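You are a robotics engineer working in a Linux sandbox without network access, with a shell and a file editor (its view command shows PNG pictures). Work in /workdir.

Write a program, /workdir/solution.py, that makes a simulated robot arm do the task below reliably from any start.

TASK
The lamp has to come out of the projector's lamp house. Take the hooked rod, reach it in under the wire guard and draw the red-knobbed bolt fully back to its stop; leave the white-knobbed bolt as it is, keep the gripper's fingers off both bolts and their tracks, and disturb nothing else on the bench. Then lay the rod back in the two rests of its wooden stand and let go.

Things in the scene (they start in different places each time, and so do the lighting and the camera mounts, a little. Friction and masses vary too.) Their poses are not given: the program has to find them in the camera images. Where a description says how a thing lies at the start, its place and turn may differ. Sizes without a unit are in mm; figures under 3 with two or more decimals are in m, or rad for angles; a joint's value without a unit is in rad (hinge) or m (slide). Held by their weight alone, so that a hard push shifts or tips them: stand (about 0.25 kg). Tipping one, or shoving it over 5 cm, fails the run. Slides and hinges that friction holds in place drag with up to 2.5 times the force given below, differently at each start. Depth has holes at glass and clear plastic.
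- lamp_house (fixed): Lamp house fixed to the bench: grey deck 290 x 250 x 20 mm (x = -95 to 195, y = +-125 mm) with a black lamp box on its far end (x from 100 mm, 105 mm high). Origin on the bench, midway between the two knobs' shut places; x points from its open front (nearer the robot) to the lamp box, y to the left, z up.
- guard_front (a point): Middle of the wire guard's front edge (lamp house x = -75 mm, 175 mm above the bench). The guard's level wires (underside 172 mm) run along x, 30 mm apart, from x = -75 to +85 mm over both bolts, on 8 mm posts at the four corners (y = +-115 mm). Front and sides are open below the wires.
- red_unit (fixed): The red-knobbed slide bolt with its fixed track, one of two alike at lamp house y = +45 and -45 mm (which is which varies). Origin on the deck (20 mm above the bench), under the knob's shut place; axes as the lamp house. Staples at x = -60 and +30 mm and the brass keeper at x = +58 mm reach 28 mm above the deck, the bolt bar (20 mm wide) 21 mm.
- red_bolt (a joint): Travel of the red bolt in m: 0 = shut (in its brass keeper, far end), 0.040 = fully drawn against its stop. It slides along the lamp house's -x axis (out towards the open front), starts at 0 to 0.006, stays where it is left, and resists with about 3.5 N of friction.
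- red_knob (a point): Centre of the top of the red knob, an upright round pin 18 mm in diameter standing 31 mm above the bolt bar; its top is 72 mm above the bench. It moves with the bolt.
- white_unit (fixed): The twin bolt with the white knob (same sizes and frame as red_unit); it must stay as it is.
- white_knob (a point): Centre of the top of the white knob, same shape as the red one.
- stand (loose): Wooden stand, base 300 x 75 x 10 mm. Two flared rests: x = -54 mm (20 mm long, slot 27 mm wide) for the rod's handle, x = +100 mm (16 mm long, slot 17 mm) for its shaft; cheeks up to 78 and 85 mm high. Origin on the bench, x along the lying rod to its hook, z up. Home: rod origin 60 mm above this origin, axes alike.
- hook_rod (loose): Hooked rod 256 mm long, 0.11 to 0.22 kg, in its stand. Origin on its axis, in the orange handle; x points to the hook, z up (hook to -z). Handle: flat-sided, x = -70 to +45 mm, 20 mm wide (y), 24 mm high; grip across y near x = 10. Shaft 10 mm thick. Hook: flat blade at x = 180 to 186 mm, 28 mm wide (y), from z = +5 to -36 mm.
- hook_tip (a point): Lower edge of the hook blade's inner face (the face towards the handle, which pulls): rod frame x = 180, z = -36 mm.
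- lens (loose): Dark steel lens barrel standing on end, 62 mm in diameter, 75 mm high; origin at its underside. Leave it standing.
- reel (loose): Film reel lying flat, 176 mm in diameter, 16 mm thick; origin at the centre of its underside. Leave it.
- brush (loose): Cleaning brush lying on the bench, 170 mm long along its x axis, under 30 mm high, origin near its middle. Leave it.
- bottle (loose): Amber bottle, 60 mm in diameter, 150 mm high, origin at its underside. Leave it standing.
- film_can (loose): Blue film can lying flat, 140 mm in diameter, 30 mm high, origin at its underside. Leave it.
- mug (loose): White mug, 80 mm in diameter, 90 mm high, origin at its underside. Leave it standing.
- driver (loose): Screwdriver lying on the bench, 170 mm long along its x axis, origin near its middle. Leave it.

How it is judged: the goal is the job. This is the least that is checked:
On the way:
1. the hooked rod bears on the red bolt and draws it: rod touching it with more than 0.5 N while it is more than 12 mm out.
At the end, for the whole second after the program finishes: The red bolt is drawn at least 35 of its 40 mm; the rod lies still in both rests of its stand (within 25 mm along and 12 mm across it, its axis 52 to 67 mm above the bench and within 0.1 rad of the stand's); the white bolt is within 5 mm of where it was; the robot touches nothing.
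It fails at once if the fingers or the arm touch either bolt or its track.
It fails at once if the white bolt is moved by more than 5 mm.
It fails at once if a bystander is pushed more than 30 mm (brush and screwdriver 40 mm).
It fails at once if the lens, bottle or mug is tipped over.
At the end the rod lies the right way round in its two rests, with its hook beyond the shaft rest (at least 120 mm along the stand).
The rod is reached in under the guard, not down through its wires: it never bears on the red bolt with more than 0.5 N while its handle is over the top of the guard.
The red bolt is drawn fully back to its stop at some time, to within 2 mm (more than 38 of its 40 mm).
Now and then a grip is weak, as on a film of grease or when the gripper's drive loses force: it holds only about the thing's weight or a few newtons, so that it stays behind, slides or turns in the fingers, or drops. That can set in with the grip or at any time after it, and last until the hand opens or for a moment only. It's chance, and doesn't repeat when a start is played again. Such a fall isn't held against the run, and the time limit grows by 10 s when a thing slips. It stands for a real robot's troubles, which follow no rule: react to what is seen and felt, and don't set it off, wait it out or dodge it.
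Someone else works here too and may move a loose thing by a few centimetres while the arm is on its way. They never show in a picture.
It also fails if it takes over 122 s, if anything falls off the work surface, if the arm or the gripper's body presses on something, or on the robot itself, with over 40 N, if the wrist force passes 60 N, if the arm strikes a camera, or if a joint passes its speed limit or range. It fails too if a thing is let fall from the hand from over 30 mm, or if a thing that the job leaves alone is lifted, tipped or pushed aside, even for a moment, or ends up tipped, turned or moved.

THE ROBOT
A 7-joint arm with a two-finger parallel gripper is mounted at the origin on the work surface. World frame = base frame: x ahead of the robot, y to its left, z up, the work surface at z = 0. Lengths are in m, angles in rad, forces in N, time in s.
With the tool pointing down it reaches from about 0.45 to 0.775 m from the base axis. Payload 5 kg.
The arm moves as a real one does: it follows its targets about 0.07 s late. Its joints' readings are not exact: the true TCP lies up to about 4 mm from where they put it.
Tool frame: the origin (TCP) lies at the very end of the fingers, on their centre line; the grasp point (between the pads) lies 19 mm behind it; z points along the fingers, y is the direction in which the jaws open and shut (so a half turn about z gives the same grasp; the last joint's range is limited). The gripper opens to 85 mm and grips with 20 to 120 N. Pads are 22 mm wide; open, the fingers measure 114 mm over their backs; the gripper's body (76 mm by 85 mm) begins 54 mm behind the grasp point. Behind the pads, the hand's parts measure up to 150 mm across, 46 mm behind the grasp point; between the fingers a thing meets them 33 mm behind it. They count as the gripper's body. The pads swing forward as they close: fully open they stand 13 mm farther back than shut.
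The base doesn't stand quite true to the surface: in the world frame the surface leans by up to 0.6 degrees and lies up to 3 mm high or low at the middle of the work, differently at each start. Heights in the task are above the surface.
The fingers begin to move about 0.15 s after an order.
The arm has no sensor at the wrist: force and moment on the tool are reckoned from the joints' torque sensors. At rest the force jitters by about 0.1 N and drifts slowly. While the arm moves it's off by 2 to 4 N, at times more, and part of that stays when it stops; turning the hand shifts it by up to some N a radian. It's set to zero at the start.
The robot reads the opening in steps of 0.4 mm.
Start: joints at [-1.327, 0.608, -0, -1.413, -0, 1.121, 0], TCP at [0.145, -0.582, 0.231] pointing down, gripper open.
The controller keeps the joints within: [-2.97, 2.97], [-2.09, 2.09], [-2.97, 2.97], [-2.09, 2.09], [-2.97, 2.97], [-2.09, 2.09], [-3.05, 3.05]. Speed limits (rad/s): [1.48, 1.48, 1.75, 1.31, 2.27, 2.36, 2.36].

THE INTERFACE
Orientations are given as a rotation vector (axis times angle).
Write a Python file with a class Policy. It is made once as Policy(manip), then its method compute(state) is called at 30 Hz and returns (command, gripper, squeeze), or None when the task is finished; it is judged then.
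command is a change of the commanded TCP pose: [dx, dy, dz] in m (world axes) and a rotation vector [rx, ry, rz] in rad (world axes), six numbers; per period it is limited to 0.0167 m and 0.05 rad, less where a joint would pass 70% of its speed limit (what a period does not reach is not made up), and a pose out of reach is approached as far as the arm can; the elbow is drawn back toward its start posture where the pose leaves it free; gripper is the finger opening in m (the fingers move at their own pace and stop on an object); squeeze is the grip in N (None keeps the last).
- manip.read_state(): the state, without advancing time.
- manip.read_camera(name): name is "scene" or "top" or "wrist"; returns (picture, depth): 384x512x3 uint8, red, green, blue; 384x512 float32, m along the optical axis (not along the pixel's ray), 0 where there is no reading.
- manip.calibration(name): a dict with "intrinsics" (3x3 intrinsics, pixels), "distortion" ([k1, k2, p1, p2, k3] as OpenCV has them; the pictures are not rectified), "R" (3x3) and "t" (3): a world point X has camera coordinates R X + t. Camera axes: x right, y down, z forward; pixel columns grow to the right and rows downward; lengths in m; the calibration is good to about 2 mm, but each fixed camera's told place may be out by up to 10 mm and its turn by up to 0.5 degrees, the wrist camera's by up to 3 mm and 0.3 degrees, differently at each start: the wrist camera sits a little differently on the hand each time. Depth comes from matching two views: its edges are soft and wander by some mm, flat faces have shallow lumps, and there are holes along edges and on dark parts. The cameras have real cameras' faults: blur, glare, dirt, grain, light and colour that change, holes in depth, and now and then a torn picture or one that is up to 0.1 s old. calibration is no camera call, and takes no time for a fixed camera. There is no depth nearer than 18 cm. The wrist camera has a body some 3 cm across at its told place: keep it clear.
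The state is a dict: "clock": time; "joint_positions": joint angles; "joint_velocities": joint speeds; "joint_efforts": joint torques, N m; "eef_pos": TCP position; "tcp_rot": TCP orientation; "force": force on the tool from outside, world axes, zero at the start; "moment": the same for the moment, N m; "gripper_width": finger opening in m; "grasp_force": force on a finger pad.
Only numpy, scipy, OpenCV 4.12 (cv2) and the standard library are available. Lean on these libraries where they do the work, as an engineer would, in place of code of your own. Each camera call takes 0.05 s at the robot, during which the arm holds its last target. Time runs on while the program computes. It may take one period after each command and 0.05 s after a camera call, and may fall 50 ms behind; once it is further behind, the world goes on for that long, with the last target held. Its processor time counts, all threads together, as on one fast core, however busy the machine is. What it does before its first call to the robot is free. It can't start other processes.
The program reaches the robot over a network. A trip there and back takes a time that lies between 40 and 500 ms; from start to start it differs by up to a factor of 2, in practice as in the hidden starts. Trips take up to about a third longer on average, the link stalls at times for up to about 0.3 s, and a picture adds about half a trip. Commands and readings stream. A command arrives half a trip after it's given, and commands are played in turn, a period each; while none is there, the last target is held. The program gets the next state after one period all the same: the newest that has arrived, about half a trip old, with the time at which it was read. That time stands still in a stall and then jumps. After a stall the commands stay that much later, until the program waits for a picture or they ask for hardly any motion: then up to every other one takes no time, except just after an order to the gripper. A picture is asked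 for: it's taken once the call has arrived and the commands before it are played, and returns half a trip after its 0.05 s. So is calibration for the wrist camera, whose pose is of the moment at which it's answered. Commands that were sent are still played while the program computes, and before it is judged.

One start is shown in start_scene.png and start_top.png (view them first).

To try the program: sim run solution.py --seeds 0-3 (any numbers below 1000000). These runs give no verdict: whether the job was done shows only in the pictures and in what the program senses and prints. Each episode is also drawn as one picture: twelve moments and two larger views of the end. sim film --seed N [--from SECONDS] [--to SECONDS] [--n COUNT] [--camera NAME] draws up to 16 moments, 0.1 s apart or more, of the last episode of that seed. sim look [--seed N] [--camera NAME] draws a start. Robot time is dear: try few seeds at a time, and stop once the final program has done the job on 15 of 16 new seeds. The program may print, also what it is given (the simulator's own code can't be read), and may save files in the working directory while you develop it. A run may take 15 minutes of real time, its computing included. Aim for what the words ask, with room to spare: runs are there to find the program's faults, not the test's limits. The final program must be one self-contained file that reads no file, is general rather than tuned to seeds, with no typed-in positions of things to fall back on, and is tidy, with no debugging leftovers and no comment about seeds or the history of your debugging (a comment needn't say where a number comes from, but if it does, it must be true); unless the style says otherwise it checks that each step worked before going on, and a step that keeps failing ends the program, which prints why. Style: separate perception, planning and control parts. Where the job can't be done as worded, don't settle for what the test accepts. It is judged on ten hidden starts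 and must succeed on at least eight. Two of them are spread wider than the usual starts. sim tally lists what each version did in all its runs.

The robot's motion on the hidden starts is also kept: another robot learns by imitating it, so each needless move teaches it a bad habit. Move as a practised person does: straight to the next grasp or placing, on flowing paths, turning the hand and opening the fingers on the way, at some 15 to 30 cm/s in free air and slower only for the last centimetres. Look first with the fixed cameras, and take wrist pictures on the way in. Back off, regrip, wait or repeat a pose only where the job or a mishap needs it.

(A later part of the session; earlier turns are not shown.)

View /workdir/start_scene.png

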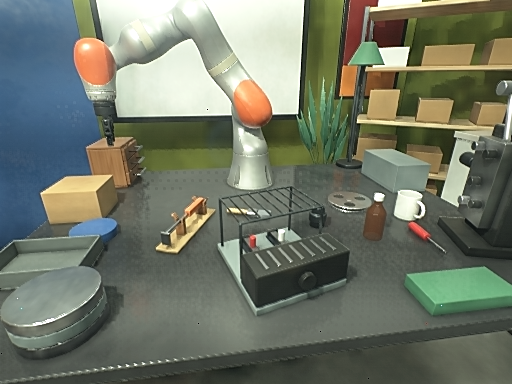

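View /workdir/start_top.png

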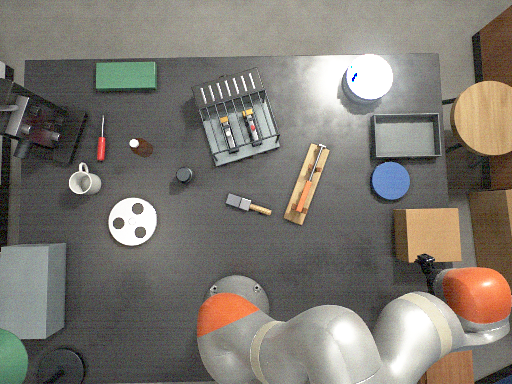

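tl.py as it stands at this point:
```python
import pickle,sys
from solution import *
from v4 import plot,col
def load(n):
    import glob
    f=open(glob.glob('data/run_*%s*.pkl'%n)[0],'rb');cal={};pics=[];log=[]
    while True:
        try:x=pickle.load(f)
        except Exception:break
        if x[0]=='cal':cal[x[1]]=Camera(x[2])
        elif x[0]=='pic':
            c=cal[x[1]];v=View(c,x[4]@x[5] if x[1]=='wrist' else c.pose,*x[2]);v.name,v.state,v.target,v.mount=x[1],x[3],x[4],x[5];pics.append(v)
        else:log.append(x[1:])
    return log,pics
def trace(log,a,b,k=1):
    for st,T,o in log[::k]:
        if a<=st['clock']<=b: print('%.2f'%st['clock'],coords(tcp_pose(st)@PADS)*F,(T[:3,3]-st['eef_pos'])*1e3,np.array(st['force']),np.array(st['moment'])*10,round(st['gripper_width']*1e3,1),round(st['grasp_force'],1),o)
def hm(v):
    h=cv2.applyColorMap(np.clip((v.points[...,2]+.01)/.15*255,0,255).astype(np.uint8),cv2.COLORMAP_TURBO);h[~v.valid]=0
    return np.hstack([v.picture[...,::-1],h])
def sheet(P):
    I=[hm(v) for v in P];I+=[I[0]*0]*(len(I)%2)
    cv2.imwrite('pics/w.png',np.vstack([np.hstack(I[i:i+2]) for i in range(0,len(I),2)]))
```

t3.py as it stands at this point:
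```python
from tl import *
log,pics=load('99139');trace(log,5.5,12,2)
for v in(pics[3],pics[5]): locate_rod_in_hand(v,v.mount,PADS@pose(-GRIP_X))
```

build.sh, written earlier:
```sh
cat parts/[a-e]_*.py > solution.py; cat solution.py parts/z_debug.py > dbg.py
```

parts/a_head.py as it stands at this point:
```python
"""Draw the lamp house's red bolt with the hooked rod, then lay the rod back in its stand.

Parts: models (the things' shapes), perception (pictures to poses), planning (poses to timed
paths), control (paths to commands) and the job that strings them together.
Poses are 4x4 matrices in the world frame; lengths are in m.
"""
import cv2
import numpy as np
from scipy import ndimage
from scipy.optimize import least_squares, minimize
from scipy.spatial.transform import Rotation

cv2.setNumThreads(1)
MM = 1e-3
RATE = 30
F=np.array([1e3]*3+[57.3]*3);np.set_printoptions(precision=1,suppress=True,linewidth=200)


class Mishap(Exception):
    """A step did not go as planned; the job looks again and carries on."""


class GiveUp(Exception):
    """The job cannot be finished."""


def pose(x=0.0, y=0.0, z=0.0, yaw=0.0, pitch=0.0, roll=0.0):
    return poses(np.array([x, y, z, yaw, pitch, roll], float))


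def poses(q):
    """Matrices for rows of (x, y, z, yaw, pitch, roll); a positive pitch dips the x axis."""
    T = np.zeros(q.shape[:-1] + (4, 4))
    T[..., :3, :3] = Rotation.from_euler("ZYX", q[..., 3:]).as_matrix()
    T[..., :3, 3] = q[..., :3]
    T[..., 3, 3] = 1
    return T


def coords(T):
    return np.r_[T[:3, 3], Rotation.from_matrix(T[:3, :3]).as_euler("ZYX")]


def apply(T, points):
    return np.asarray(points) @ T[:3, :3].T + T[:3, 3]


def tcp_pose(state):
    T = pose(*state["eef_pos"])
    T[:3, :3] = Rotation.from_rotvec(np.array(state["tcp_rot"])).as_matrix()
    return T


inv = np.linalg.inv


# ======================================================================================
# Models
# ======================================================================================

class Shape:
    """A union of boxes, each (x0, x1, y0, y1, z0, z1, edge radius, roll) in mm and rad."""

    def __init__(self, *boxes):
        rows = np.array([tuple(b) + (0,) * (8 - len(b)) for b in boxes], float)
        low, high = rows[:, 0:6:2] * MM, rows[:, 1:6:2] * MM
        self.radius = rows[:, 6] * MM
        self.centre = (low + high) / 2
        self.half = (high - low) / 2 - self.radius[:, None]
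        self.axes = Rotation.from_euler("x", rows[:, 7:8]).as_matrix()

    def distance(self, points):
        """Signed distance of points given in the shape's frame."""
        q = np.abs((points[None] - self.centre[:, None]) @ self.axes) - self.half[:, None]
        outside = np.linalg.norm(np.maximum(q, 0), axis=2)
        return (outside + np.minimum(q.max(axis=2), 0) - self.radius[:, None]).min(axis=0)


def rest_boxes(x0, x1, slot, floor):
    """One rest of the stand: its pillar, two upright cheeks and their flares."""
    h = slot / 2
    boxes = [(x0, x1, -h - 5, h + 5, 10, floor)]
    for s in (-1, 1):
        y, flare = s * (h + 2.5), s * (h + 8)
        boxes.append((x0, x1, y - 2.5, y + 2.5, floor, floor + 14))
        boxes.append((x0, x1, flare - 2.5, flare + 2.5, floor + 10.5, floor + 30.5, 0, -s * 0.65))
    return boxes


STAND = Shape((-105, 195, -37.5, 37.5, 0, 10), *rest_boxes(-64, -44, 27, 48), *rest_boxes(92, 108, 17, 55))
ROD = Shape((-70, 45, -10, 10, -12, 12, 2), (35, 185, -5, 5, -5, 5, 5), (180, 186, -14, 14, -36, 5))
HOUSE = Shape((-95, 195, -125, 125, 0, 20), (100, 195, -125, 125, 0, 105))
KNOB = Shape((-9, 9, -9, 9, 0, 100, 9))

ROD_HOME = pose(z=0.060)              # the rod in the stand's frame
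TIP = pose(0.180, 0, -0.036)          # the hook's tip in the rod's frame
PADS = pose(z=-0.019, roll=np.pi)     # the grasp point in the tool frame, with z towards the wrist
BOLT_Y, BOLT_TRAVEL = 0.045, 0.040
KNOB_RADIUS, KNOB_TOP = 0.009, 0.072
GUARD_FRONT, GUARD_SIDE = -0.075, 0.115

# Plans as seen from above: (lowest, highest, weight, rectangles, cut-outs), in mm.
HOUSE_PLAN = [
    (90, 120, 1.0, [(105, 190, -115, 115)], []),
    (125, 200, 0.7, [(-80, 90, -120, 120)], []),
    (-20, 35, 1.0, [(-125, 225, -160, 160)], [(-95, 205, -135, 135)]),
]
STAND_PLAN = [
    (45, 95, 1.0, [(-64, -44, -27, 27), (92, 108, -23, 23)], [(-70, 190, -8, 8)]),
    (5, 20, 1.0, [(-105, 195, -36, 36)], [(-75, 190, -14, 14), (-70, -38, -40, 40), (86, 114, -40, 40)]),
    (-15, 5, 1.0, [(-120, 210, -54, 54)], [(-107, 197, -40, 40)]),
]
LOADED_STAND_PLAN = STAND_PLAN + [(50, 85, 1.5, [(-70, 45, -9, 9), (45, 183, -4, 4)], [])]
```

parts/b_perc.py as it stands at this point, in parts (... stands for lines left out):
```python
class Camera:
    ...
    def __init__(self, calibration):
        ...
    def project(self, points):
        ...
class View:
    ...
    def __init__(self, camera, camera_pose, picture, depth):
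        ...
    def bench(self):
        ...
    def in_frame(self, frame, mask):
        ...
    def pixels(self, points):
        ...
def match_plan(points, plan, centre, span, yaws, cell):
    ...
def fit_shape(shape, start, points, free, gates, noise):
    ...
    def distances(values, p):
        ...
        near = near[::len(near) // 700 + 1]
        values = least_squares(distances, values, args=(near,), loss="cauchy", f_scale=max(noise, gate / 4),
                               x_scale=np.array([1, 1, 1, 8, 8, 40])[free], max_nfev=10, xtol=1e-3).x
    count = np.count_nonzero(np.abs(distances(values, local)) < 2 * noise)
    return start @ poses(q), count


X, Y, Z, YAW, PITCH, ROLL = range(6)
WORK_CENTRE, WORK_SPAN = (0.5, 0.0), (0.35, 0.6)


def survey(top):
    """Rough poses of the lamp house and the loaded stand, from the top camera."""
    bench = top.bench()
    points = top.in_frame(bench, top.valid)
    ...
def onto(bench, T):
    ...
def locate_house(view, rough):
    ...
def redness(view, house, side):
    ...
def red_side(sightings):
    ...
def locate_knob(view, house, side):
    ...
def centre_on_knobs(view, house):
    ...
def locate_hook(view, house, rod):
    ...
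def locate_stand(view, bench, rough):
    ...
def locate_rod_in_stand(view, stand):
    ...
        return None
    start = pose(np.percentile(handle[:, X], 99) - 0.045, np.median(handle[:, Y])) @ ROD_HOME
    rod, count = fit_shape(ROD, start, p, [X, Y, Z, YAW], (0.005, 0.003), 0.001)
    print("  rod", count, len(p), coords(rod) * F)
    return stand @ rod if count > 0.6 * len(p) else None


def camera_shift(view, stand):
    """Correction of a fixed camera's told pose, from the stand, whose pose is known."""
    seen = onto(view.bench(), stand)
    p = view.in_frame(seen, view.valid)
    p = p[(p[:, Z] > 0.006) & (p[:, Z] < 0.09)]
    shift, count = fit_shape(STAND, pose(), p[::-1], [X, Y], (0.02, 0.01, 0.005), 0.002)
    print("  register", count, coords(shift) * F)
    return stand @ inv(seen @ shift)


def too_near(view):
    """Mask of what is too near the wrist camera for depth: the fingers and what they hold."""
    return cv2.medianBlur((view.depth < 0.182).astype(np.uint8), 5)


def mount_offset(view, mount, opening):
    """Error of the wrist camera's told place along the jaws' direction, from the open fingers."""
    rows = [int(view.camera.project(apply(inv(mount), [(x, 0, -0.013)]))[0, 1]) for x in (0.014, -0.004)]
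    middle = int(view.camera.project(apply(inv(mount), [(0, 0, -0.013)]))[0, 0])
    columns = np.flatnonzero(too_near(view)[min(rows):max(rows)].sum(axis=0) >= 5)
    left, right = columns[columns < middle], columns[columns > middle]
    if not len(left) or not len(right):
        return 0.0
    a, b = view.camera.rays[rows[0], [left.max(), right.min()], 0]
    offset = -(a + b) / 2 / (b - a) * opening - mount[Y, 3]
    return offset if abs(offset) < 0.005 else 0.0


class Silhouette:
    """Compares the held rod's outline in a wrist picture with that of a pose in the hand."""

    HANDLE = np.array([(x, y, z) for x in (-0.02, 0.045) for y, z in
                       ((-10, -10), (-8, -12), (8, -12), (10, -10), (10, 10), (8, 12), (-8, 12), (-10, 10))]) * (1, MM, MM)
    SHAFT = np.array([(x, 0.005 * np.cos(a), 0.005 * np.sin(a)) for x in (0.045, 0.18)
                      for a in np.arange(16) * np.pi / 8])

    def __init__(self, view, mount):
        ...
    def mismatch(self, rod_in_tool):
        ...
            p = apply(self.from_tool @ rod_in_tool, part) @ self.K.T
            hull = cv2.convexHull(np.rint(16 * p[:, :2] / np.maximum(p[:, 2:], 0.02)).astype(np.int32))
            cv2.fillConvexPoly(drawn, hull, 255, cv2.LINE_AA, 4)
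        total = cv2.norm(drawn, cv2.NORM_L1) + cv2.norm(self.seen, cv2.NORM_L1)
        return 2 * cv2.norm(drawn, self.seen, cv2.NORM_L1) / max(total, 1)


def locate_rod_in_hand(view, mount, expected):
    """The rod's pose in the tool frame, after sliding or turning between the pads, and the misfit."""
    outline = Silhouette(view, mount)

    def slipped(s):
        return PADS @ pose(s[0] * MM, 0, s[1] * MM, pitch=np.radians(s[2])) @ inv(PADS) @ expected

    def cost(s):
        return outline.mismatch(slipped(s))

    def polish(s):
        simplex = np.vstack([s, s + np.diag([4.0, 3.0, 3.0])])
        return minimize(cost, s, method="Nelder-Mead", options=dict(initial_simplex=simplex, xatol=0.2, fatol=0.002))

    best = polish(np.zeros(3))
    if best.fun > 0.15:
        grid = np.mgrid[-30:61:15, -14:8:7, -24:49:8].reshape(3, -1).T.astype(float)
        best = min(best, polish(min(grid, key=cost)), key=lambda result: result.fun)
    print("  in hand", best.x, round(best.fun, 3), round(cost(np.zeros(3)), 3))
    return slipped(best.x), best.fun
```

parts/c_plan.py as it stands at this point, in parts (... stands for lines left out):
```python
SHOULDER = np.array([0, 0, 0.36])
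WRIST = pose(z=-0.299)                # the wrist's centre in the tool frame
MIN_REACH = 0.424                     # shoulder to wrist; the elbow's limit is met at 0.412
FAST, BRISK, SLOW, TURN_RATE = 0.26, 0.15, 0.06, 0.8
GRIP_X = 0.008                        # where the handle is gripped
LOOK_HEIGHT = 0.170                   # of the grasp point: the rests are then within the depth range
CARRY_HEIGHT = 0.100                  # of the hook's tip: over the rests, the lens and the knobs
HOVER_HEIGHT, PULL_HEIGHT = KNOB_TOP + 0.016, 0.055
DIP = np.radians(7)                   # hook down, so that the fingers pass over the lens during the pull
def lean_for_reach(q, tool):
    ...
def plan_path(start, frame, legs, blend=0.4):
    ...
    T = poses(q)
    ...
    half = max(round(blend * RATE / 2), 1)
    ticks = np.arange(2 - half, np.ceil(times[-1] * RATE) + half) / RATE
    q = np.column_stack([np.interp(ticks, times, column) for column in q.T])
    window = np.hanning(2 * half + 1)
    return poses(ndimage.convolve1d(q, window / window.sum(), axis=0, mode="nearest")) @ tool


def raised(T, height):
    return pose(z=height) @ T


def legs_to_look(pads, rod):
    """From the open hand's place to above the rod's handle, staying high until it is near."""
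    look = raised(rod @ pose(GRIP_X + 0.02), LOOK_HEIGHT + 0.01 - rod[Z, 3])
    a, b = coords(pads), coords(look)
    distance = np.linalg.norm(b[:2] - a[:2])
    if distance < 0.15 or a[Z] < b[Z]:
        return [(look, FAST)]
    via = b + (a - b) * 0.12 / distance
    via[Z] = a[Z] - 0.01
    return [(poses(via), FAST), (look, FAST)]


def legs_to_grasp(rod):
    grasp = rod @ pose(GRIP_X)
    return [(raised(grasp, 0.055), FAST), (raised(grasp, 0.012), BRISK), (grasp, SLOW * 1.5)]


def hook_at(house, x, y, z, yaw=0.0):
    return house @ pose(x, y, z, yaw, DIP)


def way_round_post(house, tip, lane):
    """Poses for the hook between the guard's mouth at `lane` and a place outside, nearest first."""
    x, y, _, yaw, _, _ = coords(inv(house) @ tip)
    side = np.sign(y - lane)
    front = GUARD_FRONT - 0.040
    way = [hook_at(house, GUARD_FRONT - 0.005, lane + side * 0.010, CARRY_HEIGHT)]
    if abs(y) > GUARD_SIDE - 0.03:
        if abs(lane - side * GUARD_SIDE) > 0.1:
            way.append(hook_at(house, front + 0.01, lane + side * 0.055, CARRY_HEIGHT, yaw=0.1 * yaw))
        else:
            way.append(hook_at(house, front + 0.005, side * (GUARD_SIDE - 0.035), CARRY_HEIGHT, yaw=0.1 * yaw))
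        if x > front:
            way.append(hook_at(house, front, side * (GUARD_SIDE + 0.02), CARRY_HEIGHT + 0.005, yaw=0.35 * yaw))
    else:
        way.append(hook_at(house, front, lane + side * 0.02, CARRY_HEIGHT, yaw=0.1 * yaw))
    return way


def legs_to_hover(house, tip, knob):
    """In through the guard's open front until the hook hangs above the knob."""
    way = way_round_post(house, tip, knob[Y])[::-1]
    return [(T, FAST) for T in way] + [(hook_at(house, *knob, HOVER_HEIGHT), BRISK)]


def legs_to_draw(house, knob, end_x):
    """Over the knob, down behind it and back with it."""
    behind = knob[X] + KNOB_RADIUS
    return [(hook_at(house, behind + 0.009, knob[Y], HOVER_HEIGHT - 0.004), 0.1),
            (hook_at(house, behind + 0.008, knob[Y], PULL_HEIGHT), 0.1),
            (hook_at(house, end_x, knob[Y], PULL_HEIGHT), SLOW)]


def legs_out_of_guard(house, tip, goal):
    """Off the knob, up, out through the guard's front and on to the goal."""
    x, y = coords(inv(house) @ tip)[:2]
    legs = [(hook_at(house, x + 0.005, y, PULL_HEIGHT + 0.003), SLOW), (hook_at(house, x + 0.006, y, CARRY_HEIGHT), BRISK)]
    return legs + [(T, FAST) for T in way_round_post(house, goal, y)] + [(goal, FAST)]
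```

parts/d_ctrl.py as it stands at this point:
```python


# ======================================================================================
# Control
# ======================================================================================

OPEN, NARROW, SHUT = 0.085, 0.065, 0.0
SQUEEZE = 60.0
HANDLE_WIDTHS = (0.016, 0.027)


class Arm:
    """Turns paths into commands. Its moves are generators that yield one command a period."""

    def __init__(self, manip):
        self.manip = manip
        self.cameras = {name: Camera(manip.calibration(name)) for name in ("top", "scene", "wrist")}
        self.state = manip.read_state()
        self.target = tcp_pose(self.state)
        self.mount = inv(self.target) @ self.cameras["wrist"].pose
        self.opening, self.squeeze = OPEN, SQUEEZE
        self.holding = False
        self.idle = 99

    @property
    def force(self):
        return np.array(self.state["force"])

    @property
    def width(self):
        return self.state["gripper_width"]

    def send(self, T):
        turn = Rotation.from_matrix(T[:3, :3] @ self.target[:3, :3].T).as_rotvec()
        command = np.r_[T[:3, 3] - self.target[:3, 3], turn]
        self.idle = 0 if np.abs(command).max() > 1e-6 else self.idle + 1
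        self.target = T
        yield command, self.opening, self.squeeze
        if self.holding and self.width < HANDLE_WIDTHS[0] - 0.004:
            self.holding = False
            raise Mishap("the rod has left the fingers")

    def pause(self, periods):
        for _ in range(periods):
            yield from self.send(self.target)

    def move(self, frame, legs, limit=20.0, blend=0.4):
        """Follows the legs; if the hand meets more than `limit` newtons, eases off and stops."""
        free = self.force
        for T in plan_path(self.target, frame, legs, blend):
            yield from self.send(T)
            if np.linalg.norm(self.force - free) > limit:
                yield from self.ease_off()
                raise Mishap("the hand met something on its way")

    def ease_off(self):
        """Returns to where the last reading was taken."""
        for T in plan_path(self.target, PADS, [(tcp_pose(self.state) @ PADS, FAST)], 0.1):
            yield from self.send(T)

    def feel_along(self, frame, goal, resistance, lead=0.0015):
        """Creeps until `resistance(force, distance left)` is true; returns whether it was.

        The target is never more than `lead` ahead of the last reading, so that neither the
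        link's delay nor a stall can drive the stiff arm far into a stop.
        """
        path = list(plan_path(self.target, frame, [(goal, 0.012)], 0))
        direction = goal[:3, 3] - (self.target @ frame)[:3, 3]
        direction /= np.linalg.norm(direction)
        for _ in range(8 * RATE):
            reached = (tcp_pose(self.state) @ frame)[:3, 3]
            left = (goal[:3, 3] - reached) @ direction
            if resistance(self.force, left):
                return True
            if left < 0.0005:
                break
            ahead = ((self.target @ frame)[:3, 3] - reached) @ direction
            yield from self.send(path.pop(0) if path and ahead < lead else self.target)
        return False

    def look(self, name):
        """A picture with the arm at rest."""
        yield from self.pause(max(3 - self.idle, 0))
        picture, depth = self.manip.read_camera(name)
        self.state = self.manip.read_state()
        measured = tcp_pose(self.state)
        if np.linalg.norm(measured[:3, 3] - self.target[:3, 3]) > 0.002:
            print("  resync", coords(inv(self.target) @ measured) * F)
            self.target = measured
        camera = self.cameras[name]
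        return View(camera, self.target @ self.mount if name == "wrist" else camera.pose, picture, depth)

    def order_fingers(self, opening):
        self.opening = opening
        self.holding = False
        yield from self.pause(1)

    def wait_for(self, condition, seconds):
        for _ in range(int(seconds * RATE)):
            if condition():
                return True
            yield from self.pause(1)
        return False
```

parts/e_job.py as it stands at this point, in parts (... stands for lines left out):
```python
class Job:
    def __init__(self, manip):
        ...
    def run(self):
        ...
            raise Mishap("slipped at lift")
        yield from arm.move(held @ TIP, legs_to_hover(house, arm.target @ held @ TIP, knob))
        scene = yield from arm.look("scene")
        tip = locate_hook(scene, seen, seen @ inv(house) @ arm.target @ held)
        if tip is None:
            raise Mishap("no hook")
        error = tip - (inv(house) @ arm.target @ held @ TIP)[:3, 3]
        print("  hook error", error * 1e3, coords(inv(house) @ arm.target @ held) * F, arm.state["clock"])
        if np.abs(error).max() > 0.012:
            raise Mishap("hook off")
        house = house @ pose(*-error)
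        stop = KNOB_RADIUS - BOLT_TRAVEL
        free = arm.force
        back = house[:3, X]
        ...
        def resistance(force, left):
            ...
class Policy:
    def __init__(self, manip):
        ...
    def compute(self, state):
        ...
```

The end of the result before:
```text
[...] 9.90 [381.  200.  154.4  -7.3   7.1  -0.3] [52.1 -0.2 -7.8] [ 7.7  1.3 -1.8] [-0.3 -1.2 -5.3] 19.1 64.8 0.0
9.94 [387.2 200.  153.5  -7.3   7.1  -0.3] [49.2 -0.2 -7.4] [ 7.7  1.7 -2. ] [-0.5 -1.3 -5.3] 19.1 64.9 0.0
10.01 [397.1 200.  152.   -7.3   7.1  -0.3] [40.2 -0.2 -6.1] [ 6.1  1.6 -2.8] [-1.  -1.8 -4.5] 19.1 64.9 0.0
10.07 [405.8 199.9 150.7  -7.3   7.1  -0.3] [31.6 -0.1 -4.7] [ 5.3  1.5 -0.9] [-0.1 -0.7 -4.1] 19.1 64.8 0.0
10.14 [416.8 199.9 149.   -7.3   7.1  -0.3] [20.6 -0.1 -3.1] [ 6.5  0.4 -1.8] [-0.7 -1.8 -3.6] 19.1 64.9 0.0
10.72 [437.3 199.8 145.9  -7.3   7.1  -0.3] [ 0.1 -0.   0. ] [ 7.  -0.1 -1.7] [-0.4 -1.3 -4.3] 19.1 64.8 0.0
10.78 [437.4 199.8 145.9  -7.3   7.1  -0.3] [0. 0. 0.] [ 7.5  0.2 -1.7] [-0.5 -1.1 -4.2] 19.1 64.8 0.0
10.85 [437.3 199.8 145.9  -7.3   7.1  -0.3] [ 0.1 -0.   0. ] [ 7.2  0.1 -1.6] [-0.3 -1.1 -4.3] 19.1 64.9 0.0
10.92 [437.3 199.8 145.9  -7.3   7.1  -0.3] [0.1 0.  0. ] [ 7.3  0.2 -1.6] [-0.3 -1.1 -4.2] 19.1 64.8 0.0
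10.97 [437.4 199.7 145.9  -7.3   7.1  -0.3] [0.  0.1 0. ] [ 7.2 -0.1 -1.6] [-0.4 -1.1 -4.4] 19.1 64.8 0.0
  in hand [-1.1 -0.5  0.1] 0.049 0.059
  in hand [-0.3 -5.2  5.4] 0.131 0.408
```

```bash
cd /workdir; python3 - <<'E'
s=open('parts/a_head.py').read()
s=s.replace("\nKNOB = Shape((-9, 9, -9, 9, 0, 100, 9))","")
s=s.replace('''ROD_HOME =''','''GUARD = np.array([(x, y, 175) for x in range(-75, 86, 10) for y in range(-115, 116, 10)]
                 + [(x, y, z) for x in (-75, 85) for y in (-115, 115) for z in range(20, 175, 8)]) * MM


def hand_shape(opening):
    """Fingers, knuckles, body, camera with its bracket and the arm's wrist, in the tool frame."""
    h = opening / 2 / MM
    return Shape((-11, 11, h, h + 14, -45, 0), (-11, 11, -h - 14, -h, -45, 0), (-19, 19, -h - 42, h + 42, -95, -45, 10),
                 (-38, 38, -43, 43, -170, -73, 10), (65, 99, 8, 42, -159, -125, 8), (0, 82, 0, 35, -170, -140),
                 (-55, 55, -55, 55, -260, -165, 20), (-85, 85, -85, 85, -390, -215, 80))


ROD_HOME =''')
s=s.replace("inv = np.linalg.inv\n","inv = np.linalg.inv\nX, Y, Z, YAW, PITCH, ROLL = range(6)\n")
open('parts/a_head.py','w').write(s)

s=open('parts/b_perc.py').read()
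s=s.replace("X, Y, Z, YAW, PITCH, ROLL = range(6)\n","")
a=s.index('def camera_shift');b=s.index('def too_near')
s=s[:a]+'''def find_rod(view, bench, stand, house):
    """The rod's pose wherever it lies, starting from its orange handle; None if it is not in view."""
    height = apply(inv(bench), view.points)[..., Z]
    loose = view.solid & (height > 0.007) & (height < 0.16)
    loose[loose] = (STAND.distance(view.in_frame(stand, loose)) > 0.004) & (HOUSE.distance(view.in_frame(house, loose)) > 0.006)
    hue, saturation, _ = cv2.split(cv2.cvtColor(cv2.GaussianBlur(view.picture, (5, 5), 0), cv2.COLOR_RGB2HSV))
    orange = (loose & ((hue < 19) | (hue > 176)) & (saturation > 55)).astype(np.uint8)
    count, labels, stats, _ = cv2.connectedComponentsWithStats(cv2.morphologyEx(orange, cv2.MORPH_CLOSE, np.ones((5, 5))))
    points = view.points[loose]
    starts = []
    for label in 1 + np.flatnonzero(stats[1:, cv2.CC_STAT_AREA] > 150):
        blob = view.points[(labels == label) & (orange > 0)]
        centre = blob.mean(axis=0)
        axis = np.linalg.svd(blob - centre, full_matrices=False)[2][0]
        if not 0.04 < np.ptp(np.percentile((blob - centre) @ axis, (1, 99))) < 0.14:
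            continue
        for d in (axis, -axis):
            front = centre + d * np.percentile((blob - centre) @ d, 99)
            start = pose(*front, np.arctan2(d[Y], d[X]), -np.arcsin(d[Z])) @ pose(-0.045, 0, -0.010)
            p = apply(inv(start), points)
            shaft = p[(p[:, X] > 0.055) & (p[:, X] < 0.18) & (np.abs(p[:, Y]) < 0.012) & (np.abs(p[:, Z] - 0.002) < 0.008)]
            starts.append((len(np.unique(shaft[:, X] // 0.005)), start))
    support, start = max(starts, key=lambda s: s[0], default=(0, None))
    print("  find", [s[0] for s in starts])
    if support < 5:
        return None
    p = apply(inv(start), points)
    points = points[(np.hypot(p[:, Y], p[:, Z]) < 0.045) & (p[:, X] > -0.085) & (p[:, X] < 0.2)]
    fits = [fit_shape(ROD, start @ pose(roll=k * np.pi / 2), points, list(range(6)), (0.008, 0.004), 0.001)[0]
            for k in range(4)]
    misfits = [np.minimum(np.abs(ROD.distance(apply(inv(T), points))), 0.004).sum() for T in fits]
    print("  rolls", np.array(misfits) * 1e3, len(points))
    return fits[np.argmin(misfits)]


def camera_shift(view, stand, rod):
    """Correction of a fixed camera's told pose, from the loaded stand, whose pose is known."""
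    seen = onto(view.bench(), stand)
    p = view.in_frame(seen, view.valid)
    p = p[(p[:, Z] > 0.006) & (p[:, Z] < 0.05) & (np.abs(p[:, Y]) < 0.07) & (np.abs(p[:, X] - 0.045) < 0.19)]
    upright = p[(p[:, Z] > 0.018) & (np.abs(p[:, Y]) < 0.04), X]
    faces = np.array([-0.044, 0.108, 0.186 + (inv(stand) @ rod)[X, 3]])
    if apply(inv(seen), view.pose[:3, 3])[X] < 0:
        faces -= (0.020, 0.016, 0.006)
    shifts = np.arange(-0.03, 0.03, 0.001)
    gaps = np.abs(upright[:, None, None] - shifts[:, None] - faces).min(axis=2)
    votes = np.maximum(1 - gaps / 0.004, 0).sum(axis=0)
    dx = shifts[votes.argmax()]
    shift, count = fit_shape(STAND, pose(dx), p, [Y], (0.02, 0.01, 0.005), 0.002)
    print("  register", votes.max().round(), count, coords(shift) * F)
    if votes.max() < 25:
        return np.eye(4)
    return stand @ inv(seen @ shift)


'''+s[b:]
a=s.index('    HANDLE = np.array');b=s.index('def locate_rod_in_hand')
s=s[:a]+'''    SECTION = ((-10, -10), (-8, -12), (8, -12), (10, -10), (10, 10), (8, 12), (-8, 12), (-10, 10))
    HANDLE = np.array([(x, y, z) for x, (y, z) in product((-70, 45), SECTION)]) * MM
    RING = np.array([(0, np.cos(a), np.sin(a)) for a in np.arange(16) * np.pi / 8]) * 0.005

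    def __init__(self, view, mount):
        self.K, self.from_tool = view.camera.K, inv(mount)
        finger_row = int(view.camera.project(apply(self.from_tool, [(0.013, 0, 0)]))[0, 1])
        near = cv2.undistort(too_near(view), self.K, view.camera.distortion)[:finger_row]
        crossed = np.flatnonzero(near[:finger_row * 2 // 3].sum(axis=1) > 250)   # by the guard's front bar
        self.window = np.s_[crossed.max() + 10 if len(crossed) else 0:finger_row, 90:245]
        self.size = near.shape
        self.seen = cv2.GaussianBlur(near * 255, (5, 5), 0)[self.window]

    def mismatch(self, rod_in_tool):
        """Area in which the two outlines differ, as a share of their mean area."""
        T = self.from_tool @ rod_in_tool
        end = np.clip((NO_DEPTH - T[Z, 3]) / T[Z, X], 0.046, 0.18) if T[Z, X] > 0 else 0.18
        drawn = np.zeros(self.size, np.uint8)
        for part in (self.HANDLE, np.vstack([self.RING + (0.045, 0, 0), self.RING + (end, 0, 0)])):
            p = apply(T, part) @ self.K.T
            hull = cv2.convexHull(np.rint(16 * p[:, :2] / np.maximum(p[:, 2:], 0.02)).astype(np.int32))
            cv2.fillConvexPoly(drawn, hull, 255, cv2.LINE_AA, 4)
        drawn = drawn[self.window]
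        total = cv2.norm(drawn, cv2.NORM_L1) + cv2.norm(self.seen, cv2.NORM_L1)
        return 2 * cv2.norm(drawn, self.seen, cv2.NORM_L1) / max(total, 1)


'''+s[b:]
s=s.replace("view.depth < 0.182","view.depth < NO_DEPTH").replace("WORK_CENTRE, WORK_SPAN =","NO_DEPTH = 0.182\nWORK_CENTRE, WORK_SPAN =")
s=s.replace('''    if best.fun > 0.15:
        grid = np.mgrid[-30:61:15, -14:8:7, -24:49:8].reshape(3, -1).T.astype(float)
        best = min(best, polish(min(grid, key=cost)), key=lambda result: result.fun)''','''    if best.fun > 0.09:
        grid = np.mgrid[-30:61:15, -21:8:7, -24:57:8].reshape(3, -1).T.astype(float)
        best = min([best] + [polish(s) for s in sorted(grid, key=cost)[:3]], key=lambda result: result.fun)''')
open('parts/b_perc.py','w').write(s)
s=open('parts/a_head.py').read().replace("import cv2\n","from itertools import product\n\nimport cv2\n")
open('parts/a_head.py','w').write(s)

s=open('parts/c_plan.py').read()
s=s[:s.index('def raised')]+'''def raised(T, height):
    return pose(z=height) @ T


def at_height(T, height):
    return raised(T, height - T[Z, 3])


def reachable(T, tool):
    return poses(lean_for_reach(coords(T)[None], tool)[0])


def quarter_turns(rod):
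    """How many quarter turns about its axis a rod, or its pose in the pads' frame, is from upright."""
    return round(coords(rod)[ROLL] / (np.pi / 2))


def squared(rod):
    """The rod's frame with its quarter turns taken out."""
    return rod @ pose(roll=-quarter_turns(rod) * np.pi / 2)


class Hold:
    """How the rod sits in the hand. All frames are given in the tool frame."""

    def __init__(self, rod):
        self.rod = rod
        in_pads = inv(PADS) @ rod
        self.turns = quarter_turns(in_pads)
        self.droop = coords(in_pads)[PITCH]
        self.x, _, self.z = inv(squared(in_pads))[:3, 3]     # the grasp point, in the rod's frame
        self.pivot = PADS @ squared(in_pads) @ pose(self.x)
        self.tip = PADS @ squared(in_pads) @ TIP

    @classmethod
    def of_grasp(cls, tcp, rod):
        """The pads centre the handle and line it up with themselves."""
        in_pads = inv(tcp @ PADS) @ rod
        q = coords(in_pads)
        q[[Y, YAW, ROLL]] = 0, 0, quarter_turns(in_pads) * np.pi / 2
        return cls(PADS @ poses(q))

    def differs(self, other):
        return abs(self.x - other.x) > 0.004 or abs(self.z - other.z) > 0.0035 or abs(self.droop - other.droop) > 0.05


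def hook_at(house, x, y, z, yaw=0.0):
    return house @ pose(x, y, z, yaw, DIP)


def fit_for_drawing(hold, house, lane):
    """Whether the rod, held like this, can be hooked behind the knob with the hand clear of everything."""
    if hold.turns or hold.z > 0.016 or not -0.04 < hold.x < 0.035:
        return False
    for height in (HOVER_HEIGHT, PULL_HEIGHT):
        tcp = reachable(hook_at(house, BEHIND_KNOB, lane, height), inv(hold.tip)) @ inv(hold.tip)
        guard = apply(inv(tcp) @ house, GUARD)
        gap = min(hand_shape(0.02).distance(guard).min(), ROD.distance(apply(inv(hold.rod), guard)).min())
        print("  gap", round(gap * 1e3), round((inv(house) @ tcp)[Z, 3] * 1e3))
        if gap < 0.009 or (inv(house) @ tcp)[Z, 3] < 0.082:
            return False
    return True


def legs_to_look(pads, rod, height, ahead):
    """From the open hand's place to above the rod, high up until it is near."""
    x, y, _, yaw, _, _ = coords(rod)
    look = pose(x, y, height, yaw) @ pose(ahead)
    a, b = coords(pads), coords(look)
    distance = np.linalg.norm(b[:2] - a[:2])
    if a[Z] < b[Z] - 0.02:
        return [(at_height(pads, min(height, 0.24)), FAST), (look, FAST)]
    if distance < 0.15:
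        return [(look, FAST)]
    via = b + (a - b) * 0.12 / distance
    via[Z] = a[Z] - 0.01
    return [(poses(via), FAST), (look, FAST)]


def grasp_on_fallen_rod(rod, obstacles, opening):
    """A pose for the pads on the handle that the hand can come straight down to."""
    obstacles = obstacles[ROD.distance(apply(inv(rod), obstacles)) > 0.006]
    obstacles = obstacles[np.linalg.norm((obstacles - rod[:3, 3])[:, :2], axis=1) < 0.25]
    obstacles = obstacles[np.unique(obstacles // 0.004, axis=0, return_index=True)[1]]
    hand = hand_shape(opening)
    for margin, x in product((0.006, 0.002), (GRIP_X, -0.005, 0.022, -0.02, -0.035, -0.05)):
        for lift in np.arange(0, 0.019, 0.003):
            pads = reachable(raised(squared(rod) @ pose(x), lift), inv(PADS))
            tcp = pads @ inv(PADS)
            fingers, rest = [], []
            if all(hand.distance(apply(inv(raised(tcp, up)), obstacles[obstacles[:, Z] > tcp[Z, 3] + up - 0.03])).min(initial=1)
                   > margin for up in np.arange(0, 0.16, 0.02)):
                return pads
    raise Mishap("the hand has no room to take the rod where it lies")


def legs_to_grasp(pads, clear):
    return [(raised(pads, clear), FAST), (raised(pads, 0.012), BRISK), (pads, 1.5 * SLOW)]


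def under_guard(house, tip):
    x, y = (inv(house) @ tip)[:2, 3]
    return GUARD_FRONT - 0.02 < x < 0.2 and abs(y) < GUARD_SIDE


def way_past_posts(house, start, goal):
    """Poses for the hook that keep it in front of the guard's posts between two places outside."""
    a, b = coords(inv(house) @ start), coords(inv(house) @ goal)
    way = []
    for side in np.sign(a[Y] - b[Y]) * np.array([1, -1]):
        y = side * (GUARD_SIDE + 0.02)
        if min(a[Y], b[Y]) < y < max(a[Y], b[Y]):
            q = a + (b - a) * (y - a[Y]) / (b[Y] - a[Y])
            if q[X] > FORECOURT:
                way.append(hook_at(house, FORECOURT, y, CARRY_HEIGHT + 0.005, q[YAW]))
    return way


def way_out(house, lane, outside):
    """Poses for the hook from the guard's mouth, in line with `lane`, towards a place outside."""
    aside = np.clip((inv(house) @ outside)[Y, 3], -GUARD_SIDE - 0.02, GUARD_SIDE + 0.02) - lane
    turn = np.clip(aside / 2, -0.055, 0.055)
    way = [hook_at(house, GUARD_FRONT - 0.005, lane + turn / 5, CARRY_HEIGHT)]
    if abs(aside) > 0.03:
        way.append(hook_at(house, FORECOURT + 0.005, lane + turn, CARRY_HEIGHT))
    return way + way_past_posts(house, way[-1], outside)


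def legs_off_knob(house, tip):
    """If the hook is down among the bolts: a little forward, then up."""
    x, y, z = (inv(house) @ tip)[:3, 3]
    if z > HOVER_HEIGHT - 0.006:
        return []
    x = x + 0.005 if x < BEHIND_KNOB - 0.005 else x
    return [(house @ pose(x, y, z + 0.003) @ pose(0, 0, 0, *coords(inv(house) @ tip)[3:]), SLOW),
            (hook_at(house, x, y, HOVER_HEIGHT + 0.006, coords(inv(house) @ tip)[YAW]), BRISK)]


def legs_to_hover(house, tip, lane):
    """In through the guard's open front until the hook hangs above the knob's shut place."""
    if under_guard(house, tip):
        legs = legs_off_knob(house, tip)
    else:
        legs = [(at_height(tip, CARRY_HEIGHT), BRISK)] if tip[Z, 3] < CARRY_HEIGHT - 0.012 else []
        legs += [(T, FAST) for T in way_out(house, lane, tip)[::-1]]
    return legs + [(hook_at(house, 0, lane, HOVER_HEIGHT), BRISK)]


def legs_to_draw(house, lane, end_x):
    """Over the knob, down behind it and back with it."""
    return [(hook_at(house, BEHIND_KNOB, lane, HOVER_HEIGHT - 0.004), 0.1),
            (hook_at(house, BEHIND_KNOB - 0.001, lane, PULL_HEIGHT), 0.1),
            (hook_at(house, end_x, lane, PULL_HEIGHT), SLOW)]


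def legs_to_stand(house, tip, stand):
    """From anywhere to where the rod hangs above its rests."""
    goal = stand @ pose(z=LOOK_HEIGHT) @ TIP
    if under_guard(house, tip):
        legs = legs_off_knob(house, tip)
        way = way_out(house, (inv(house) @ tip)[Y, 3], goal)
    else:
        legs = [(at_height(tip, CARRY_HEIGHT + 0.005), BRISK)] if tip[Z, 3] < CARRY_HEIGHT - 0.012 else []
        way = way_past_posts(house, tip, goal)
    return legs + [(T, FAST) for T in way + [goal]]


def seat_for(hold, stand, obstacles):
    """Where the hold's pivot goes to lay the rod in its rests.

    The rod is moved along if the fingers would meet the handle's rest, and a rod that is held
    on its side is rolled towards upright as far as the hand has room, to topple the rest of the way.
    """
    along = 0.0 if hold.x > -0.028 else -0.028 - hold.x if hold.x > -0.05 else -0.08 - hold.x
    seat = stand @ ROD_HOME @ pose(hold.x + along, 0, 0.0015, pitch=max(hold.droop - 0.35, 0))
    if not hold.turns:
        return seat
    hand, tool = hand_shape(0.04), inv(hold.pivot)
    sides = (1, -1) if abs(hold.turns) == 2 else (-hold.turns,)
    for roll, side, dip in product(np.radians((65, 60, 55, 50, 45)), sides, (0,)):
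        rolled = raised(seat @ pose(roll=side * roll), 0.005)
        gap = hand.distance(apply(inv(reachable(rolled, tool) @ tool), obstacles)).min()
        print("  roll", np.degrees(roll) * side, gap * 1e3)
        if gap > 0.012:
            return rolled
    return seat


def legs_to_seat(seat, speed):
    return [(raised(seat, 0.05), FAST), (raised(seat, 0.014), speed), (seat, SLOW)]
'''
s=s.replace("DIP =","BEHIND_KNOB = KNOB_RADIUS + 0.009\nFORECOURT = GUARD_FRONT - 0.040       # the hook passes the guard's posts at this x\nDIP =")
open('parts/c_plan.py','w').write(s)

s=open('parts/d_ctrl.py').read()
s=s.replace('''        if self.holding and self.width < HANDLE_WIDTHS[0] - 0.004:
            self.holding = False
            raise Mishap("the rod has left the fingers")
''','''
    def watch_grip(self):
        if self.holding and (self.width < HANDLE_WIDTHS[0] or self.state["grasp_force"] < 0.6 * LIGHT_SQUEEZE
                             or self.state["grasp_force"] < 0.6 * self.squeeze):
            raise Slip("the grip gave way")
''')
s=s.replace('''        free = self.force
        for T in plan_path(self.target, frame, legs, blend):
            yield from self.send(T)
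            if np.linalg.norm(self.force - free) > limit:
                yield from self.ease_off()
                raise Mishap("the hand met something on its way")
''','''        for T in plan_path(self.target, frame, legs, blend):
            yield from self.send(T)
            if np.linalg.norm(self.force) > limit:
                yield from self.ease_off()
                raise Mishap("the hand met something on its way")
            self.watch_grip()
''').replace("limit=20.0","limit=25.0")
s=s.replace('''        return np.array(self.state["force"])
''','''        return np.array(self.state["force"]) - self.bias
''').replace("        self.idle = 99\n","        self.idle = 99\n        self.bias = np.zeros(3)\n")
s=s.replace('''            if resistance(self.force, left):''','''            self.watch_grip()
            if resistance(self.force, left):''')
s=s.replace("SQUEEZE = 60.0","SQUEEZE, LIGHT_SQUEEZE = 60.0, 20.0").replace("(0.016, 0.027)","(0.015, 0.032)")
s=s.replace('''        if self.holding and (self.width < HANDLE_WIDTHS[0] or self.state["grasp_force"] < 0.6 * LIGHT_SQUEEZE
                             or self.state["grasp_force"] < 0.6 * self.squeeze):
            raise Slip("the grip gave way")''','''        if self.holding and (not self.has_handle or self.firm and not self.grips_firmly):
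            raise Mishap("the grip gave way")''')
s=s.replace('''    def send(self, T):''','''    @property
    def has_handle(self):
        return HANDLE_WIDTHS[0] < self.width < HANDLE_WIDTHS[1]

    @property
    def grips_firmly(self):
        return self.state["grasp_force"] > 0.6 * self.squeeze

    def tare(self):
        self.bias = np.array(self.state["force"])

    def send(self, T):''').replace("        self.holding = False\n        self.idle","        self.holding = self.firm = False\n        self.idle")
open('parts/d_ctrl.py','w').write(s)
E
cat > parts/e_job.py <<'E'


# ======================================================================================
# The job
# ======================================================================================

STOP_FORCE = 16.0                     # well above the bolt's greatest drag of 9 N
MAX_MISHAPS, LAST_START = 10, 108.0


class Job:
    """What is known of the bench, and the steps; each is a generator of commands."""

    def __init__(self, manip):
        self.arm = Arm(manip)
        self.top = self.bench = None      # the first view from above; the work surface's frame
        self.house = self.stand = self.rod = None
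        self.house_in_scene = None        # the lamp house as the scene camera has it
        self.lane = None                  # the red bolt's y in the lamp house
        self.hold = None
        self.slips = 0                    # since the fingers last closed
        self.drawn = self.done = False

    def run(self):
        mishaps = 0
        while not self.done:
            try:
                yield from self.next_step()
            except Mishap as mishap:
                mishaps += 1
                print(f"{self.arm.state['clock']:.1f} s: {mishap}")
                if mishaps >= MAX_MISHAPS or self.arm.state["clock"] > LAST_START:
                    print("Giving up: the steps keep failing.")
                    return
                self.unsure = True
        print("The red bolt is drawn and the rod is back in its stand.")

    unsure = False

    def next_step(self):
        arm = self.arm
        if self.top is None:
            top = yield from arm.look("top")
            self.house, self.stand = survey(top)
            self.top, self.rod = top, self.stand @ ROD_HOME
        elif not arm.holding:
            yield from self.fetch_rod()
        elif self.unsure:
            yield from self.check_hold()
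        elif self.lane is None:
            yield from self.find_red_bolt()
        elif not self.drawn and arm.firm and self.slips < 3 and fit_for_drawing(self.hold, self.house, self.lane):
            yield from self.draw_bolt()
        else:
            yield from self.lay_rod_back()

    def look_at_stand(self):
        arm = self.arm
        view = yield from arm.look("wrist")
        arm.tare()
        if self.bench is None:
            offset = mount_offset(view, arm.mount, arm.width)
            arm.mount = pose(y=offset) @ arm.mount
            view = View(view.camera, arm.target @ arm.mount, view.picture, view.depth)
            self.bench = view.bench()
        return view

    def update_stand(self, view):
        stand = locate_stand(view, self.bench, self.stand)
        print("  stand", coords(stand) * F, "moved", coords(inv(self.stand) @ stand) * F)
        self.stand = stand

    def fetch_rod(self):
        """Finds the rod, in its stand or wherever it fell, grips its handle and lifts it."""
        arm = self.arm
        arm.opening, arm.squeeze = OPEN, SQUEEZE
        if arm.width < 0.04:
            yield from arm.wait_for(lambda: arm.width > 0.04, 1.0)
        rod = None
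        if np.linalg.norm((inv(self.stand) @ self.rod)[:2, 3]) < 0.04:
            yield from arm.move(PADS, legs_to_look(arm.target @ PADS, self.stand, LOOK_HEIGHT + 0.01, GRIP_X + 0.02))
            view = yield from self.look_at_stand()
            self.update_stand(view)
            rod = locate_rod_in_stand(view, self.stand)
        if rod is not None:
            arm.opening = NARROW
            legs = legs_to_grasp(rod @ pose(GRIP_X), 0.055)
        else:
            rod, view = yield from self.search_rod()
            arm.opening = 0.045
            obstacles = np.vstack([view.points[view.solid], apply(self.house, GUARD)])
            pads = grasp_on_fallen_rod(rod, obstacles, arm.opening)
            legs = legs_to_grasp(pads, 0.2)
        self.rod = rod
        yield from arm.move(PADS, legs)
        yield from arm.order_fingers(SHUT)
        if self.lane is None:
            try:
                yield from self.find_red_bolt()
            except Mishap as mishap:
                print(mishap)
        yield from arm.wait_for(lambda: arm.width < HANDLE_WIDTHS[0] or arm.has_handle and arm.grips_firmly, 1.5)
        print("  grip", arm.width, arm.state["grasp_force"], arm.state["clock"])
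        if not (arm.has_handle and arm.grips_firmly):
            raise Mishap("the fingers have no firm grip on the handle")
        arm.holding = arm.firm = True
        self.hold, self.slips, self.unsure = Hold.of_grasp(arm.target, rod), 0, True
        tip = arm.target @ self.hold.tip
        if under_guard(self.house, tip):
            yield from arm.move(self.hold.tip, legs_off_knob(self.house, tip))
        else:
            x, y, z, yaw, _, _ = coords(arm.target @ self.hold.pivot)
            yield from arm.move(self.hold.pivot, [(raised(arm.target @ self.hold.pivot, 0.02), BRISK),
                                                  (onto(self.bench, pose(x, y, 0, yaw)) @ pose(z=LOOK_HEIGHT), FAST)])

    def search_rod(self):
        arm = self.arm
        for height in (0.29, 0.42):
            yield from arm.move(PADS, legs_to_look(arm.target @ PADS, self.rod, height, 0.07))
            view = yield from arm.look("wrist")
            arm.tare()
            rod = find_rod(view, self.bench, self.stand, self.house)
            if rod is not None:
                print("  found", coords(rod) * F, coords(inv(self.house) @ rod) * F, coords(inv(self.stand) @ rod) * F)
                return rod, view
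        raise Mishap("the rod is not to be seen")

    def find_red_bolt(self):
        """Places the lamp house with the scene camera, which is first trued up on the stand."""
        scene = yield from self.arm.look("scene")
        from_top = locate_house(self.top, self.house)
        seen = centre_on_knobs(scene, locate_house(scene, from_top))
        self.lane = BOLT_Y * red_side([(self.top, from_top), (scene, seen)])
        self.house = onto(self.bench, camera_shift(scene, self.stand, self.rod) @ seen)
        self.house_in_scene = seen
        print("  house", coords(self.house) * F, "from top", coords(inv(from_top) @ self.house) * F, self.lane)

    def check_hold(self, view=None):
        """Sees whether the rod is still in the fingers, and how it sits there."""
        arm = self.arm
        if arm.has_handle:
            self.rod = tcp_pose(arm.state) @ self.hold.rod
            view = view or (yield from arm.look("wrist"))
        if not arm.has_handle:
            self.rod = tcp_pose(arm.state) @ self.hold.rod
            arm.holding = self.unsure = False
            print("  lost")
            return
        arm.firm = arm.grips_firmly
        rod, misfit = locate_rod_in_hand(view, arm.mount, self.hold.rod)
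        if misfit > 0.35:
            yield from arm.move(PADS, [(raised(arm.target @ PADS, 0.025), BRISK)])
            raise Mishap("the rod cannot be made out between the fingers")
        if Hold(rod).differs(self.hold):
            self.hold = Hold(rod)
            self.slips += 1
            print(f"{arm.state['clock']:.1f} s: the rod has shifted in the fingers", self.hold.x, self.hold.z, self.hold.droop)
        self.unsure = False

    def draw_bolt(self):
        """Brings the hook over the red knob, checks that in a picture, and pulls until the stop is felt."""
        arm, tip = self.arm, self.hold.tip
        yield from arm.move(tip, legs_to_hover(self.house, arm.target @ tip, self.lane))
        scene = yield from arm.look("scene")
        arm.tare()
        expected = inv(self.house) @ arm.target
        seen = locate_hook(scene, self.house_in_scene, self.house_in_scene @ expected @ self.hold.rod)
        error = np.full(3, np.inf) if seen is None else seen - (expected @ tip)[:3, 3]
        print("  hook error", error * 1e3, coords(expected @ self.hold.rod) * F, arm.state["clock"])
        if np.abs(error).max() > 0.008:
            hold = self.hold
            yield from self.check_hold()
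            if self.hold is not hold or not arm.holding:
                return
            if seen is None:
                error = np.zeros(3)
        house = self.house @ pose(*-error)
        stop = KNOB_RADIUS - BOLT_TRAVEL
        yield from arm.move(tip, legs_to_draw(house, self.lane, stop + 0.004), blend=0.25)
        hist = []
        def resistance(force, left):
            hist.append((force @ house[:3, X], left))
            return force @ house[:3, X] > STOP_FORCE
        met = yield from arm.feel_along(tip, hook_at(house, stop - 0.008, self.lane, PULL_HEIGHT), resistance)
        print("  stop", met, " ".join("%.0f@%.1f" % (f, l * 1e3 - 8) for f, l in hist[::2]), arm.state["clock"])
        if not met:
            self.slips += 1
            yield from arm.move(tip, legs_off_knob(self.house, arm.target @ tip))
            raise Mishap("the bolt's stop was not felt")
        self.drawn = True

    def lay_rod_back(self):
        """Carries the rod to its stand, lays it in the rests, lets go and checks the result."""
        arm = self.arm
        yield from arm.move(self.hold.tip, legs_to_stand(self.house, arm.target @ self.hold.tip, self.stand), limit=50)
        view = yield from self.look_at_stand()
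        yield from self.check_hold(view)
        if not arm.holding:
            return
        self.update_stand(view)
        hold = self.hold
        obstacles = self.top.points[self.top.valid]
        seat = seat_for(hold, self.stand, self.obstacles() if hold.turns else None)
        yielding = abs(coords(inv(self.stand) @ reachable(seat, inv(hold.pivot)))[PITCH]) > 0.03 or self.slips
        if yielding:
            arm.squeeze, arm.firm = LIGHT_SQUEEZE, False
        yield from arm.move(hold.pivot, legs_to_seat(seat, SLOW if yielding else BRISK))
        self.rod = self.stand @ ROD_HOME
        yield from arm.order_fingers(0.04 if hold.turns else NARROW)
        if self.drawn:
            scene = yield from arm.look("scene")
            knob = locate_knob(scene, self.house_in_scene, np.sign(self.lane))
            print("  knob", knob is not None and knob * 1e3)
            if knob is not None and knob[X] > 0.005 - BOLT_TRAVEL:
                self.drawn = False
                print("The red knob is not at its stop.")
        yield from arm.wait_for(lambda: arm.width > 0.035, 1.5)
        legs = [(arm.target @ PADS @ pose(z=0.045), BRISK)] if hold.turns else [(raised(arm.target @ PADS, 0.04), FAST)]
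        yield from arm.move(PADS, legs + [(self.stand @ pose(GRIP_X, 0, LOOK_HEIGHT), FAST)])
        if self.drawn:
            view = yield from self.look_at_stand()
            self.update_stand(view)
            rod = locate_rod_in_stand(view, self.stand)
            if rod is None or np.any(np.abs(coords(inv(self.stand @ ROD_HOME) @ rod)[:3]) > (0.015, 0.006, 0.004)):
                raise Mishap("the rod does not lie properly in its rests")
            self.done = True

    def obstacles(self):
        p = self.top.in_frame(self.top.bench(), self.top.solid)
        p = apply(self.bench, p[(p[:, Z] > 0.015) & (p[:, Z] < 0.2)])
        local = apply(inv(self.stand), p)
        p = p[((np.abs(local[:, Y]) > 0.07) | (np.abs(local[:, X] - 0.045) > 0.19)) & (np.linalg.norm(local, axis=1) < 0.5)]
        return np.vstack([p, apply(self.house, GUARD)])


class Policy:
    def __init__(self, manip):
        self.job = Job(manip)
        self.steps = self.job.run()

    def compute(self, state):
        self.job.arm.state = state
        return next(self.steps, None)
E
sh build.sh; cat > t3.py <<'E'
from tl import *
import time
log,pics=load('99139')
for v in(pics[3],pics[5]): t=time.time();locate_rod_in_hand(v,v.mount,PADS@pose(-GRIP_X));print(time.time()-t)
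for n in('99139','92688','30673'):
  log,pics=load(n);h,s=survey(pics[0]);b=pics[1].bench();s=locate_stand(pics[1],b,s);r=locate_rod_in_stand(pics[1],s);camera_shift(pics[2],s,r)
  t=time.time();f=find_rod(pics[1],b,s,h);print(coords(inv(r)@f)*F,time.time()-t)
  v=pics[1];t=time.time();print(coords(inv(r)@grasp_on_fallen_rod(f,v.points[v.solid],.045))*F,time.time()-t)
  print(fit_for_drawing(Hold(PADS@pose(-GRIP_X)),h,.045))
for r in(.5,.52,.54,.56):print(r,fit_for_drawing(Hold(PADS@pose(-GRIP_X)),pose(r),.045))
E
python3 t3.py
```

```text
  in hand [-0.9 -0.1  0.7] 0.05 0.061
0.009064197540283203
  in hand [-0.5 -5.5  5.2] 0.049 0.347
0.0060231685638427734
  stand score 0.68 8872
  rod 5282 5293 [ 1.4 -0.1 59.6 -0.1  0.   0. ]
  register 107.0 794 [7.  3.8 0.  0.  0.  0. ]
  find [0, 21, 0, 5]
  rolls [2638.2 3235.1 2638.2 3235.1] 5270
[ -0.1   0.3   0.   -0.   -0.  178.2] 0.17734313011169434
[ 7.9  0.3  0.  -0.  -0.  -1.9] 0.18356847763061523
  gap 34 126
  gap 27 93
True
  stand score 0.74 8919
  rod 5225 5231 [ 2.9 -0.6 59.7 -0.1  0.   0. ]
  register 89.0 629 [-7.   4.6  0.   0.   0.   0. ]
  find [0, 22]
  rolls [2603.  3299.6 2603.  3299.6] 5202
[  0.    0.9   0.   -0.5   0.1 179. ] 0.18205046653747559
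[ 8.   0.9  0.  -0.5  0.1 -1. ] 0.1638193130493164
  gap 34 126
  gap 27 93
True
  stand score 0.69 8874
  rod 5269 5275 [ 1.   0.2 59.6 -0.2  0.   0. ]
  register 100.0 771 [6.  5.1 0.  0.  0.  0. ]
  find [0, 21, 0, 5]
  rolls [2620.3 3325.1 2620.3 3325.1] 5256
[-0.  -0.3 -0.   0.1  0.  -0.4] 0.19351482391357422
[ 8.  -0.3 -0.   0.1  0.  -0.4] 0.15548443794250488
  gap 34 126
  gap 27 93
True
  gap 25 140
  gap 17 109
0.5 True
  gap 31 131
  gap 23 100
0.52 True
  gap 34 126
  gap 27 93
0.54 True
  gap 34 126
  gap 27 93
0.56 True
```

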